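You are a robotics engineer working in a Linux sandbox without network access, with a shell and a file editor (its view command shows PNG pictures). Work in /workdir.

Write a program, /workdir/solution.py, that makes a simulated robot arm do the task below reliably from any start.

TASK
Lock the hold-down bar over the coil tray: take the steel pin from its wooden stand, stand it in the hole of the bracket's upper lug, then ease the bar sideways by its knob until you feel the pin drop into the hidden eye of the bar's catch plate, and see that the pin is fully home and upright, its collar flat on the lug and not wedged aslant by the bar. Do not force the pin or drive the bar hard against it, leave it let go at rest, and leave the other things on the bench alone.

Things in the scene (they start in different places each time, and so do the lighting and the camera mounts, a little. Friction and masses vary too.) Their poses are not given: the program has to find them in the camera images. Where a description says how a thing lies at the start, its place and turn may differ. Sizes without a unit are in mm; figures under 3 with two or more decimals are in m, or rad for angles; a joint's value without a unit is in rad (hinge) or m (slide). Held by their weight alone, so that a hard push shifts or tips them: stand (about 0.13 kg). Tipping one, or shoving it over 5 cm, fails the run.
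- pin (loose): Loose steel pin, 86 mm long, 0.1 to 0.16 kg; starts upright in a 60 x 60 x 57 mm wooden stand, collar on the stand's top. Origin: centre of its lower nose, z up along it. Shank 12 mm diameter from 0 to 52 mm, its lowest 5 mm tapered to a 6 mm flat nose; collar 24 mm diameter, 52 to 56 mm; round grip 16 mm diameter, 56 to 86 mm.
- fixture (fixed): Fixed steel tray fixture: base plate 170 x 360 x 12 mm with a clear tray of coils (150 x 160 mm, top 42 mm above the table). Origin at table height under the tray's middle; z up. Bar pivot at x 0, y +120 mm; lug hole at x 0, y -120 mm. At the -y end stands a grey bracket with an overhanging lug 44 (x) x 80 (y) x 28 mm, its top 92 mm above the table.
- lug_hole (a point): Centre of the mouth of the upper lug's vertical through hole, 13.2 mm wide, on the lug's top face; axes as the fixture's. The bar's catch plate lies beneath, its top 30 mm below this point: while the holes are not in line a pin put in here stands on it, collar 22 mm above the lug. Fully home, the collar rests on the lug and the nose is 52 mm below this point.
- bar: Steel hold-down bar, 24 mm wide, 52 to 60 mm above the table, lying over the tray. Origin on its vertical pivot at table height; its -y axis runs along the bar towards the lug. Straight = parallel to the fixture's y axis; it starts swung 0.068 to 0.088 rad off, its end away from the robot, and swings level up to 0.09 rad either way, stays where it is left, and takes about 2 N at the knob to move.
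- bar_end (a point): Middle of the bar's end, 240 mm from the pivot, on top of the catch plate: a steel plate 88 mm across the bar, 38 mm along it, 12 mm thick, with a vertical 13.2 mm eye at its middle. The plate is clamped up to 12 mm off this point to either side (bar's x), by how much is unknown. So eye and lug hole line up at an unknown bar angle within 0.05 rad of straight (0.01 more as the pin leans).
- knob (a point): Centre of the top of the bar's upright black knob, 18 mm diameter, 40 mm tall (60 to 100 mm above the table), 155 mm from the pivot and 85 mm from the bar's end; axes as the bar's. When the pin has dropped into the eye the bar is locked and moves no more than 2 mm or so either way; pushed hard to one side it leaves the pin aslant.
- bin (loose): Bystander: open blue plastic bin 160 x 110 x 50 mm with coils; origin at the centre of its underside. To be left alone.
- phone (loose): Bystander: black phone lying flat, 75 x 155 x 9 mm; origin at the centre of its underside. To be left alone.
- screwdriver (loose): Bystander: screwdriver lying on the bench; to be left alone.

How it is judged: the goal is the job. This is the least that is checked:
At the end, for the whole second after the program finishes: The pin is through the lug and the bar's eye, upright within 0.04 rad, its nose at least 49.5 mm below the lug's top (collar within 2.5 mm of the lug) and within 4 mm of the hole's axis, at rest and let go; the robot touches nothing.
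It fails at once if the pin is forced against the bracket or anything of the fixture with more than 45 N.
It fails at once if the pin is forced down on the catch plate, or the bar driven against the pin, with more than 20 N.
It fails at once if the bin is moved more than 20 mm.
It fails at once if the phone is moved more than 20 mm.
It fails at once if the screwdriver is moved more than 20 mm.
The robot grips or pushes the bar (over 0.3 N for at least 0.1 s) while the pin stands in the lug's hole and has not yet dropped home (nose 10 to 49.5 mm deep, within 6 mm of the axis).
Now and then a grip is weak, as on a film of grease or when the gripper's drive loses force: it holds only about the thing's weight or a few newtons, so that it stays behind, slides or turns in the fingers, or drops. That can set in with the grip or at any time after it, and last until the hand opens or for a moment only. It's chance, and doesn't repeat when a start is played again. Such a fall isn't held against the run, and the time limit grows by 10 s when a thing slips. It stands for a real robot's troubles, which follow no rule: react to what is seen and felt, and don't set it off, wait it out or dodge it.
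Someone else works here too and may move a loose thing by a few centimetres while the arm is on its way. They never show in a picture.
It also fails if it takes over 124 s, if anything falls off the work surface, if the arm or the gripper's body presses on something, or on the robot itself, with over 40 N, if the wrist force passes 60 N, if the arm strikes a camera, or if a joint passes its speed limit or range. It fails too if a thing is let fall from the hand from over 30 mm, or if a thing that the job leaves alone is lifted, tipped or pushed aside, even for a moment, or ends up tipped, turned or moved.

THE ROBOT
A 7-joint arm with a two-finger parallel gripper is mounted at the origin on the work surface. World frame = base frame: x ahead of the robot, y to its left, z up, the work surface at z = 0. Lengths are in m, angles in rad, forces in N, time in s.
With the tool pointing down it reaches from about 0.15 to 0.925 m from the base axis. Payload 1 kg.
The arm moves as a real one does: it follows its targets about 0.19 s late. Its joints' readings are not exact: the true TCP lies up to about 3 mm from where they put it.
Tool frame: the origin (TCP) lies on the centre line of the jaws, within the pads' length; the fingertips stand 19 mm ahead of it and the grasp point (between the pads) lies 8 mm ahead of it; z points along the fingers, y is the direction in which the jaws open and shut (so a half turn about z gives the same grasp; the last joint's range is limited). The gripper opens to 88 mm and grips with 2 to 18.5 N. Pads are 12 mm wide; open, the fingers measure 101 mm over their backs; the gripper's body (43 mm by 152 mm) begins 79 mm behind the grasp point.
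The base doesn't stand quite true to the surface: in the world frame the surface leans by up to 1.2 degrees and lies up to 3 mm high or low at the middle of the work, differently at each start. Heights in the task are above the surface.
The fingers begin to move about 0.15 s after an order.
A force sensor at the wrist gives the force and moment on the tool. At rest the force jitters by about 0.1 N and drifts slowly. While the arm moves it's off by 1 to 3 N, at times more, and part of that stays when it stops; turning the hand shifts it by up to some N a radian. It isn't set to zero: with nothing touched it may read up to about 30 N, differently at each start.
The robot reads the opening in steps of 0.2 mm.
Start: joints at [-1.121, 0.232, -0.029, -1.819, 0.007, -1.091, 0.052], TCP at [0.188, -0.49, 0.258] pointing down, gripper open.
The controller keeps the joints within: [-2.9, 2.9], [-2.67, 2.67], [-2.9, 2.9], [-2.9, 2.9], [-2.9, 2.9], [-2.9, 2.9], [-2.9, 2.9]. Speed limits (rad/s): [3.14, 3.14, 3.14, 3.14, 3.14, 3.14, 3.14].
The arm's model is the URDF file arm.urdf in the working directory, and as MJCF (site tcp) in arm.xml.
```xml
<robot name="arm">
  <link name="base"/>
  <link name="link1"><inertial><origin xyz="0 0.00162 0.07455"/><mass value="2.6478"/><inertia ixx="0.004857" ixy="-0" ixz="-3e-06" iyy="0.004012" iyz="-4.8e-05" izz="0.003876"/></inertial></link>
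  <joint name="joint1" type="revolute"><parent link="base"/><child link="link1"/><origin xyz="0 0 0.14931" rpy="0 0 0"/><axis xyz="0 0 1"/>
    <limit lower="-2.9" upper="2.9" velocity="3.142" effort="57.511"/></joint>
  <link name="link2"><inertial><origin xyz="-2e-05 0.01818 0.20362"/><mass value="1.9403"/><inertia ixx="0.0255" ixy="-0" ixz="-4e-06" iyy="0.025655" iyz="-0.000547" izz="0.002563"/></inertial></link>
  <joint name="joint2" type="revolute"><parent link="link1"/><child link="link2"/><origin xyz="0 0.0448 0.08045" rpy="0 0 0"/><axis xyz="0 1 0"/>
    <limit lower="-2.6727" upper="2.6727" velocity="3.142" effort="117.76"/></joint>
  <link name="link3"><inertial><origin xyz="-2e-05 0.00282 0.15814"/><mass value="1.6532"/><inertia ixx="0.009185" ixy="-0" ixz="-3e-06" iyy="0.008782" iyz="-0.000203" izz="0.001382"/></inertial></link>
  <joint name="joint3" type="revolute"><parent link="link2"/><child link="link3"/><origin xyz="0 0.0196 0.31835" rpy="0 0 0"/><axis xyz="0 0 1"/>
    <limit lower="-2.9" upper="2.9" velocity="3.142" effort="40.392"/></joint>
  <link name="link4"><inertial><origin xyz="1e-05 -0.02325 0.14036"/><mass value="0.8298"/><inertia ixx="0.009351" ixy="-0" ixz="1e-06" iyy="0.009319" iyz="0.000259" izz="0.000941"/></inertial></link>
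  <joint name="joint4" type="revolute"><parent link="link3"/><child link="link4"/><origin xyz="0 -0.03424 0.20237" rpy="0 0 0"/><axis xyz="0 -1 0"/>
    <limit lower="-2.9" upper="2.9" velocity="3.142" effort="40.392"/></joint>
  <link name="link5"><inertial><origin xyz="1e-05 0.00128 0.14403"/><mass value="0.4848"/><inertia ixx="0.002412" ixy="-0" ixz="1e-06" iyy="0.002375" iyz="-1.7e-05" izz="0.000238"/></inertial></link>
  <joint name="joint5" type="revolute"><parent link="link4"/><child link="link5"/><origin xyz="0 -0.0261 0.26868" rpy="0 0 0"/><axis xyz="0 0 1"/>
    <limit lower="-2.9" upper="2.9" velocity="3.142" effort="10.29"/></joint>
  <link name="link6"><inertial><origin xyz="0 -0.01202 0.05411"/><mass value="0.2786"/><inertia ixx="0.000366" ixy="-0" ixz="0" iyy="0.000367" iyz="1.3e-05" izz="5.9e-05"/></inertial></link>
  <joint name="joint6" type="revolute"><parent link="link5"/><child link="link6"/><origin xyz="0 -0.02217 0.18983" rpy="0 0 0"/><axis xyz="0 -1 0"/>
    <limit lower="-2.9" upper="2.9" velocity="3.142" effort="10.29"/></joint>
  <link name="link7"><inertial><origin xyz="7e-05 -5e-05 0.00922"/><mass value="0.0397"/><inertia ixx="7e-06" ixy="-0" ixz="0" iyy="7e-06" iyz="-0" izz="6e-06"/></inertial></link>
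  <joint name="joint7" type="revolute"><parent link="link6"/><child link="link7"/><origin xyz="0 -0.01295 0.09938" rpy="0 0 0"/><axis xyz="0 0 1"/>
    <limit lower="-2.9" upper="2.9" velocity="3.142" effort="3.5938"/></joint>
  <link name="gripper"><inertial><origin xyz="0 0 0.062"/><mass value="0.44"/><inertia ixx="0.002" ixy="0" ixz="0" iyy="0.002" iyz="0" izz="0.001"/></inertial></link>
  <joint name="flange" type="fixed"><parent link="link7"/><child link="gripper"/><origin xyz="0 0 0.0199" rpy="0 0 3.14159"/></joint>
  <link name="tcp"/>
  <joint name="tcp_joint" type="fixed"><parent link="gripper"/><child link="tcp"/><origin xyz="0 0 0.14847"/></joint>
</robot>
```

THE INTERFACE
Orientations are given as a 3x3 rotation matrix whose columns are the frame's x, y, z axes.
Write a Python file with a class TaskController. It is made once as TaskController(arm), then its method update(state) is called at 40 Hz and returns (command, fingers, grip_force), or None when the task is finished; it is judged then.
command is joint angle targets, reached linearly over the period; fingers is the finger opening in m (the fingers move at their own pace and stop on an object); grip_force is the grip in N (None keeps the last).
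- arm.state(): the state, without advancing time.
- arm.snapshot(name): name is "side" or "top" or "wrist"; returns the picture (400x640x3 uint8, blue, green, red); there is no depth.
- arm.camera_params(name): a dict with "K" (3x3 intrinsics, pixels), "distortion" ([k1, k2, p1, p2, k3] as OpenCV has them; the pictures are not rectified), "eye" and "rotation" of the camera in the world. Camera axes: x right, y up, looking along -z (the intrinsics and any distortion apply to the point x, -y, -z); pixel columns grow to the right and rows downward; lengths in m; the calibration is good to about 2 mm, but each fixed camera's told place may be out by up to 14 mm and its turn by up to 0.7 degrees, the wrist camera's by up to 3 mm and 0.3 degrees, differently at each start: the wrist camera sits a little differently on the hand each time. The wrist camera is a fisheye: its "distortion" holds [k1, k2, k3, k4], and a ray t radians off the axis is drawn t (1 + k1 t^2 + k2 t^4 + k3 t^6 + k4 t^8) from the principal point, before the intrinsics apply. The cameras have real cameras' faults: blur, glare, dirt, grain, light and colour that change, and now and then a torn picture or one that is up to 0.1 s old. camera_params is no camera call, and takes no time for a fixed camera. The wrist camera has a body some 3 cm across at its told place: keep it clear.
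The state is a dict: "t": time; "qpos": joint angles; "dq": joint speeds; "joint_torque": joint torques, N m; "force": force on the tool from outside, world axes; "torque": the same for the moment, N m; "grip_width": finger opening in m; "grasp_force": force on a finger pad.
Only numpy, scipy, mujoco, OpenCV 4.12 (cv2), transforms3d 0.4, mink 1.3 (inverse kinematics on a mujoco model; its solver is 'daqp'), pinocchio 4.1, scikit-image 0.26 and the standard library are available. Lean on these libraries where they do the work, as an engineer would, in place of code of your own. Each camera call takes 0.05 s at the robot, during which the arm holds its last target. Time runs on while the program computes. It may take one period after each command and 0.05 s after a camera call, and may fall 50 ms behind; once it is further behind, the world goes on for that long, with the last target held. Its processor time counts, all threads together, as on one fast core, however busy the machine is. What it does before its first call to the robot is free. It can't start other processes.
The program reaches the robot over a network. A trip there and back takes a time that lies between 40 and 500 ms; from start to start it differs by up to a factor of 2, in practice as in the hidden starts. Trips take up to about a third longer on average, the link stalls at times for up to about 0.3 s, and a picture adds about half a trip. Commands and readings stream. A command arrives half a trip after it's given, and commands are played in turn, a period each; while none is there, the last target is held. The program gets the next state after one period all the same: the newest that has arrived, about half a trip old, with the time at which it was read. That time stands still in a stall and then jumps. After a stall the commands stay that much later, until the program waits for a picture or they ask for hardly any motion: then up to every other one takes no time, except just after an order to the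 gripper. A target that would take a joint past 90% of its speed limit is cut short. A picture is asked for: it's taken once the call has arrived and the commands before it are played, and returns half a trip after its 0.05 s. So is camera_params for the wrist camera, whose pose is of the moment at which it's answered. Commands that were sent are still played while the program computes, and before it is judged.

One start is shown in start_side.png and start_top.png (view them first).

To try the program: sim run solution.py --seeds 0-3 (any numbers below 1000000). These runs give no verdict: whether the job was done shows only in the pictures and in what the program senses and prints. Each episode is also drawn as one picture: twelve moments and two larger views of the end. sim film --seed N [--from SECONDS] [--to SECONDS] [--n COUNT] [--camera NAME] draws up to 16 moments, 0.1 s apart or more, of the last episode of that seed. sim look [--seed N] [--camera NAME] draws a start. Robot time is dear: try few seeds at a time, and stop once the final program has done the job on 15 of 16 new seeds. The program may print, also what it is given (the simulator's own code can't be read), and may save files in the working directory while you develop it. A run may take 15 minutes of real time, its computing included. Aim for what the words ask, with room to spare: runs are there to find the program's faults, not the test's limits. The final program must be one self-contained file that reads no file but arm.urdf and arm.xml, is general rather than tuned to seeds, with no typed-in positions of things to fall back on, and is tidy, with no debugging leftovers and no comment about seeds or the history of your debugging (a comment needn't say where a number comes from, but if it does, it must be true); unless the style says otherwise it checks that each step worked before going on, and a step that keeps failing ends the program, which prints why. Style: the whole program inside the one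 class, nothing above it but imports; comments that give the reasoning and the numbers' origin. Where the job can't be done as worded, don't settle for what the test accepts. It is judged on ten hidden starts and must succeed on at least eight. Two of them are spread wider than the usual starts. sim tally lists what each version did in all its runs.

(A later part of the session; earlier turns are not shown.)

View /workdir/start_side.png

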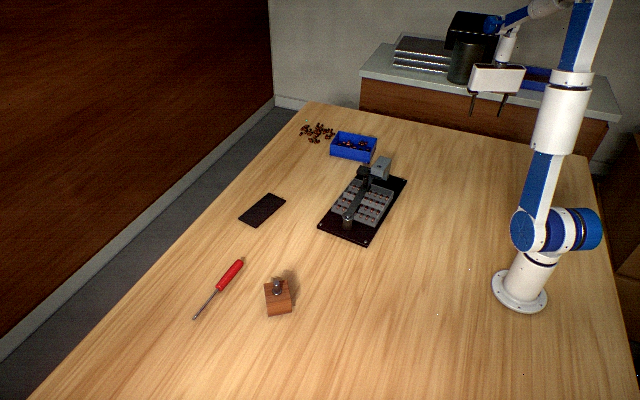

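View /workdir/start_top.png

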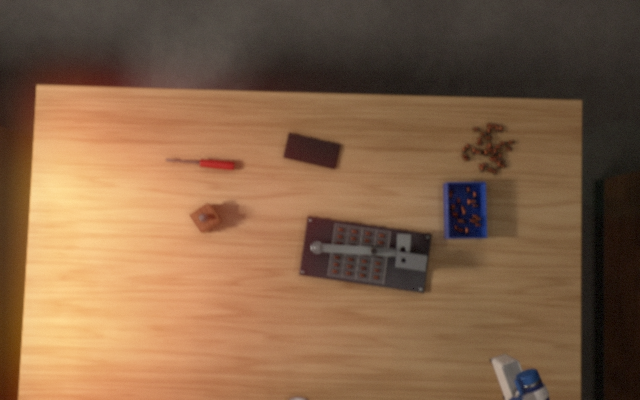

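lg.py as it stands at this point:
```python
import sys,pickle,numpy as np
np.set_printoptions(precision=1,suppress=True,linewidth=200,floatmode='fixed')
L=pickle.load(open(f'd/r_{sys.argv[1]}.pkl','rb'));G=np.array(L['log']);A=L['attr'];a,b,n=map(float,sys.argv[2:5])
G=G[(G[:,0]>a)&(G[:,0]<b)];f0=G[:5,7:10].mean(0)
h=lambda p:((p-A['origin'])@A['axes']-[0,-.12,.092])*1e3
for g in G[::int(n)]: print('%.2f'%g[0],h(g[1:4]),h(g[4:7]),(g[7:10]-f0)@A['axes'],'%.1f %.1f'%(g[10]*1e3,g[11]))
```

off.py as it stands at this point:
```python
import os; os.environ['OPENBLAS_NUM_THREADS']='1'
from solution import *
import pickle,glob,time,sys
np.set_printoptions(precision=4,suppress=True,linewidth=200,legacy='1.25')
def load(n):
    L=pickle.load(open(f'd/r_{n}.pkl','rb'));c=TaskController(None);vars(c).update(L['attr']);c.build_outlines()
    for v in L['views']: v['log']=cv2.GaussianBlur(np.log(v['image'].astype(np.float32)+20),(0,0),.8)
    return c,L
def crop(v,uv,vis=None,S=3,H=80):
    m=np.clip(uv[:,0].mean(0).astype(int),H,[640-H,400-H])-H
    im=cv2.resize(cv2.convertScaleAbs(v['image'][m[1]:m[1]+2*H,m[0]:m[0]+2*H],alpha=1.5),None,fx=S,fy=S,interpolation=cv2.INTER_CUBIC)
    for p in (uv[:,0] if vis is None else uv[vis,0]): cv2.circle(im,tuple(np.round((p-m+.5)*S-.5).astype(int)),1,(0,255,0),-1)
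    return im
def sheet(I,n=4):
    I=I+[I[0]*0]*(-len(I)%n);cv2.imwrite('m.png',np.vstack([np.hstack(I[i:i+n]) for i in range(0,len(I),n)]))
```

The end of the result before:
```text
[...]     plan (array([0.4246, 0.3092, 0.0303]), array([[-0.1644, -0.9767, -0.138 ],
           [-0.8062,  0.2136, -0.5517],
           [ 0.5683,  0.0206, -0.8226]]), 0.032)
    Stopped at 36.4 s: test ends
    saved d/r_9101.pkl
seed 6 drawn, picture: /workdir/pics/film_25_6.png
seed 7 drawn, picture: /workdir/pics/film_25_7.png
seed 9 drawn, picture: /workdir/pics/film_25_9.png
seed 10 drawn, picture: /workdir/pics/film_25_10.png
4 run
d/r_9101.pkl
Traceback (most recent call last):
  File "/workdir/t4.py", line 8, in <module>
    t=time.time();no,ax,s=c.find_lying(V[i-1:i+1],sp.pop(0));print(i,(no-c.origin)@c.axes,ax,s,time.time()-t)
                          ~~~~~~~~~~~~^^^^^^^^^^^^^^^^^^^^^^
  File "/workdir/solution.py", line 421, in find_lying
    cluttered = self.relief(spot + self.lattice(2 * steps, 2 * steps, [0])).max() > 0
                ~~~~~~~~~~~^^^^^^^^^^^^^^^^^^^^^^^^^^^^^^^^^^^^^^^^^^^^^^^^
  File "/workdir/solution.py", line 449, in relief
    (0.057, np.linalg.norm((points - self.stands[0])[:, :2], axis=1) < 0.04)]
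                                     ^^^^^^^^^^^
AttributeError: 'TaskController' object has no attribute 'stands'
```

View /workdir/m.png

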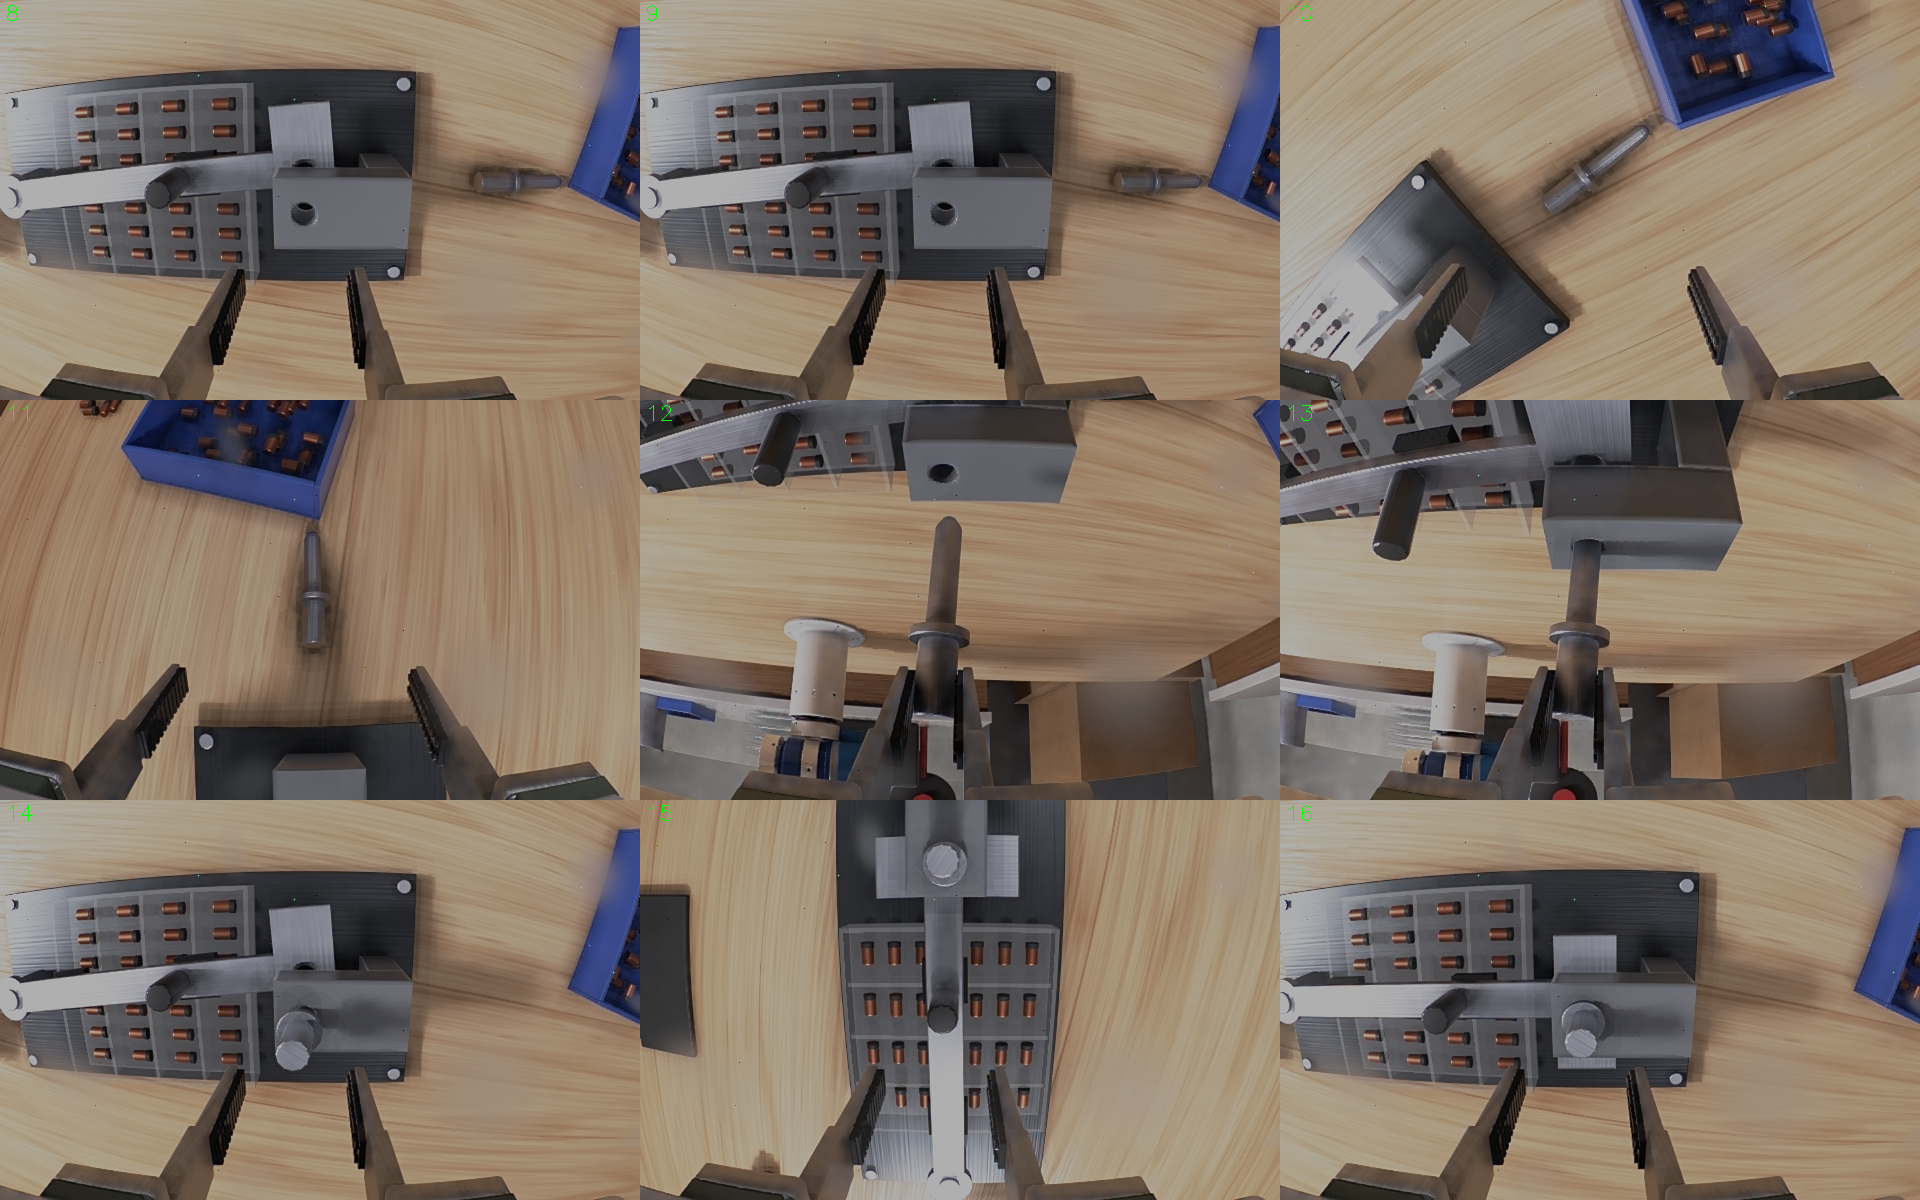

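```bash
cd /workdir; sed -i "s/^    return c,L/    c.stands=[r[0] for n,i,r in L['calls'] if n=='fit_stand'][:1]\n    return c,L/" off.py
python - <<'E'
from off import *
I=[]
for n,ii in ((80649,(0,8,9)),(32551,(0,8,9)),(86061,(0,12,13)),(86061,(4,5,6))):
    c,L=load(n);I+=[L['views'][i]['image'] for i in ii]
sheet(I,3)
for x in L['calls'][3:12]: print(x)
E
python lg.py 86061 18 23 6
```

View /workdir/m.png

```text
('fit_stand', 3, (array([0.5089, 0.3574, 0.0049]), 0.7448423154133074))
('fit_stand', 4, (array([0.509 , 0.3572, 0.0045]), 0.718473436377903))
('fit_stand', 5, (array([0.5092, 0.3574, 0.0045]), 0.652929497160968))
('held_pin', 6, (array([0.4977, 0.3557, 0.0055]), array([0.2031, 0.0346, 0.9786]), 0.7399918032292806))
('fit_stand', 7, (array([0.509 , 0.3548, 0.0052]), 0.7557023696494339))
('fit_stand', 8, (array([0.5096, 0.3542, 0.0045]), 0.6874408857699322))
('fit_stand', 9, (array([0.5098, 0.3545, 0.0047]), 0.6834390384235782))
('held_pin', 10, (array([0.5091, 0.3541, 0.0252]), array([0.0198, 0.012 , 0.9997]), 0.6880421967276706))
('fit_bar', 11, (array([ 0.4972, -0.0769,  0.0948]), 0.08291985965374175, 0.7951321145394026))
18.02 [ 86.8 426.1  -7.9] [ 86.7 426.1  -7.9] [0.0 0.1 0.0] 88.0 0.0
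18.18 [ 86.6 426.1  -8.0] [ 86.7 426.1  -7.9] [0.1 0.1 0.0] 88.0 0.0
18.33 [ 86.6 426.1  -8.0] [ 86.7 426.1  -7.9] [ 0.1  0.1 -0.0] 88.0 0.0
18.49 [ 86.6 426.1  -8.0] [ 86.7 426.1  -7.9] [-0.0  0.1 -0.2] 80.5 0.0
18.62 [ 86.6 426.1  -8.0] [ 86.7 426.1  -7.9] [-0.0 -0.1 -0.1] 57.1 0.0
18.77 [ 86.6 426.1  -8.0] [ 86.7 426.1  -7.9] [-0.0  0.1 -0.0] 29.2 0.0
18.93 [ 86.6 426.0  -8.0] [ 86.7 426.1  -6.9] [-0.1  0.1 -0.1] 15.5 17.0
19.08 [ 86.6 426.0  -8.0] [ 86.7 426.1   1.2] [-0.1  0.1  0.1] 15.8 6.3
19.23 [ 86.6 426.0  -8.0] [ 86.7 426.1  11.3] [-0.1  0.0 -0.0] 15.8 5.5
19.39 [ 86.6 426.0  -8.0] [ 86.7 426.1  14.1] [0.0 0.0 0.0] 15.8 5.5
19.53 [ 85.7 425.6  -7.5] [ 86.7 426.1  14.1] [ 0.3  0.3 -1.2] 15.8 5.5
19.67 [ 85.3 425.3  -1.2] [ 86.7 426.1  14.1] [-0.1 -0.2 -0.9] 15.8 5.5
19.82 [ 86.4 426.0   9.5] [ 86.7 426.1  14.1] [ 0.4  0.3 -0.4] 15.5 5.5
20.82 [ 88.0 426.7  15.7] [ 86.7 426.1  14.1] [0.1 0.2 5.1] 0.5 2.8
20.98 [ 88.0 426.7  15.7] [ 86.7 426.1  14.1] [0.2 0.3 5.2] 0.5 2.8
21.14 [ 88.0 426.7  15.7] [ 86.7 426.1  14.1] [0.1 0.2 5.1] 0.5 2.8
21.29 [ 88.0 426.7  15.7] [ 86.7 426.1  14.1] [0.1 0.2 5.1] 0.5 2.8
21.42 [ 88.0 426.7  15.7] [ 86.7 426.1  14.1] [0.1 0.2 5.1] 0.5 2.8
21.59 [ 87.9 427.7  16.1] [ 86.7 426.1  14.1] [-1.5  3.5 12.2] 19.1 6.2
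21.73 [ 88.0 428.5  17.3] [ 86.7 426.1  14.1] [-2.7  3.0 13.7] 38.2 6.8
21.89 [ 88.0 428.5  17.4] [ 86.7 426.1  25.6] [-2.6  3.0 13.8] 39.9 6.7
22.03 [ 88.0 428.5  17.4] [ 86.7 426.1  59.2] [-2.6  2.7 13.8] 39.9 6.8
22.16 [ 88.0 428.5  17.4] [ 86.7 426.1  90.2] [-2.7  2.8 13.7] 39.9 6.8
22.34 [ 87.2 427.8  17.8] [ 86.7 426.1  98.0] [-1.0  1.6  4.0] 39.9 2.2
22.47 [ 83.4 425.5  24.6] [ 86.7 426.1  98.0] [ 0.0 -0.2 -0.7] 39.9 0.0
22.61 [ 84.3 426.0  52.9] [ 85.2 425.8 102.0] [ 0.7  0.7 -0.5] 39.9 0.0
22.78 [ 85.4 426.9  85.6] [ 82.8 425.4 108.0] [-0.8  0.4  0.6] 39.9 0.0
22.94 [ 85.9 426.3  95.1] [ 82.8 425.4 108.0] [-0.3  0.8 -0.9] 39.9 0.0
```

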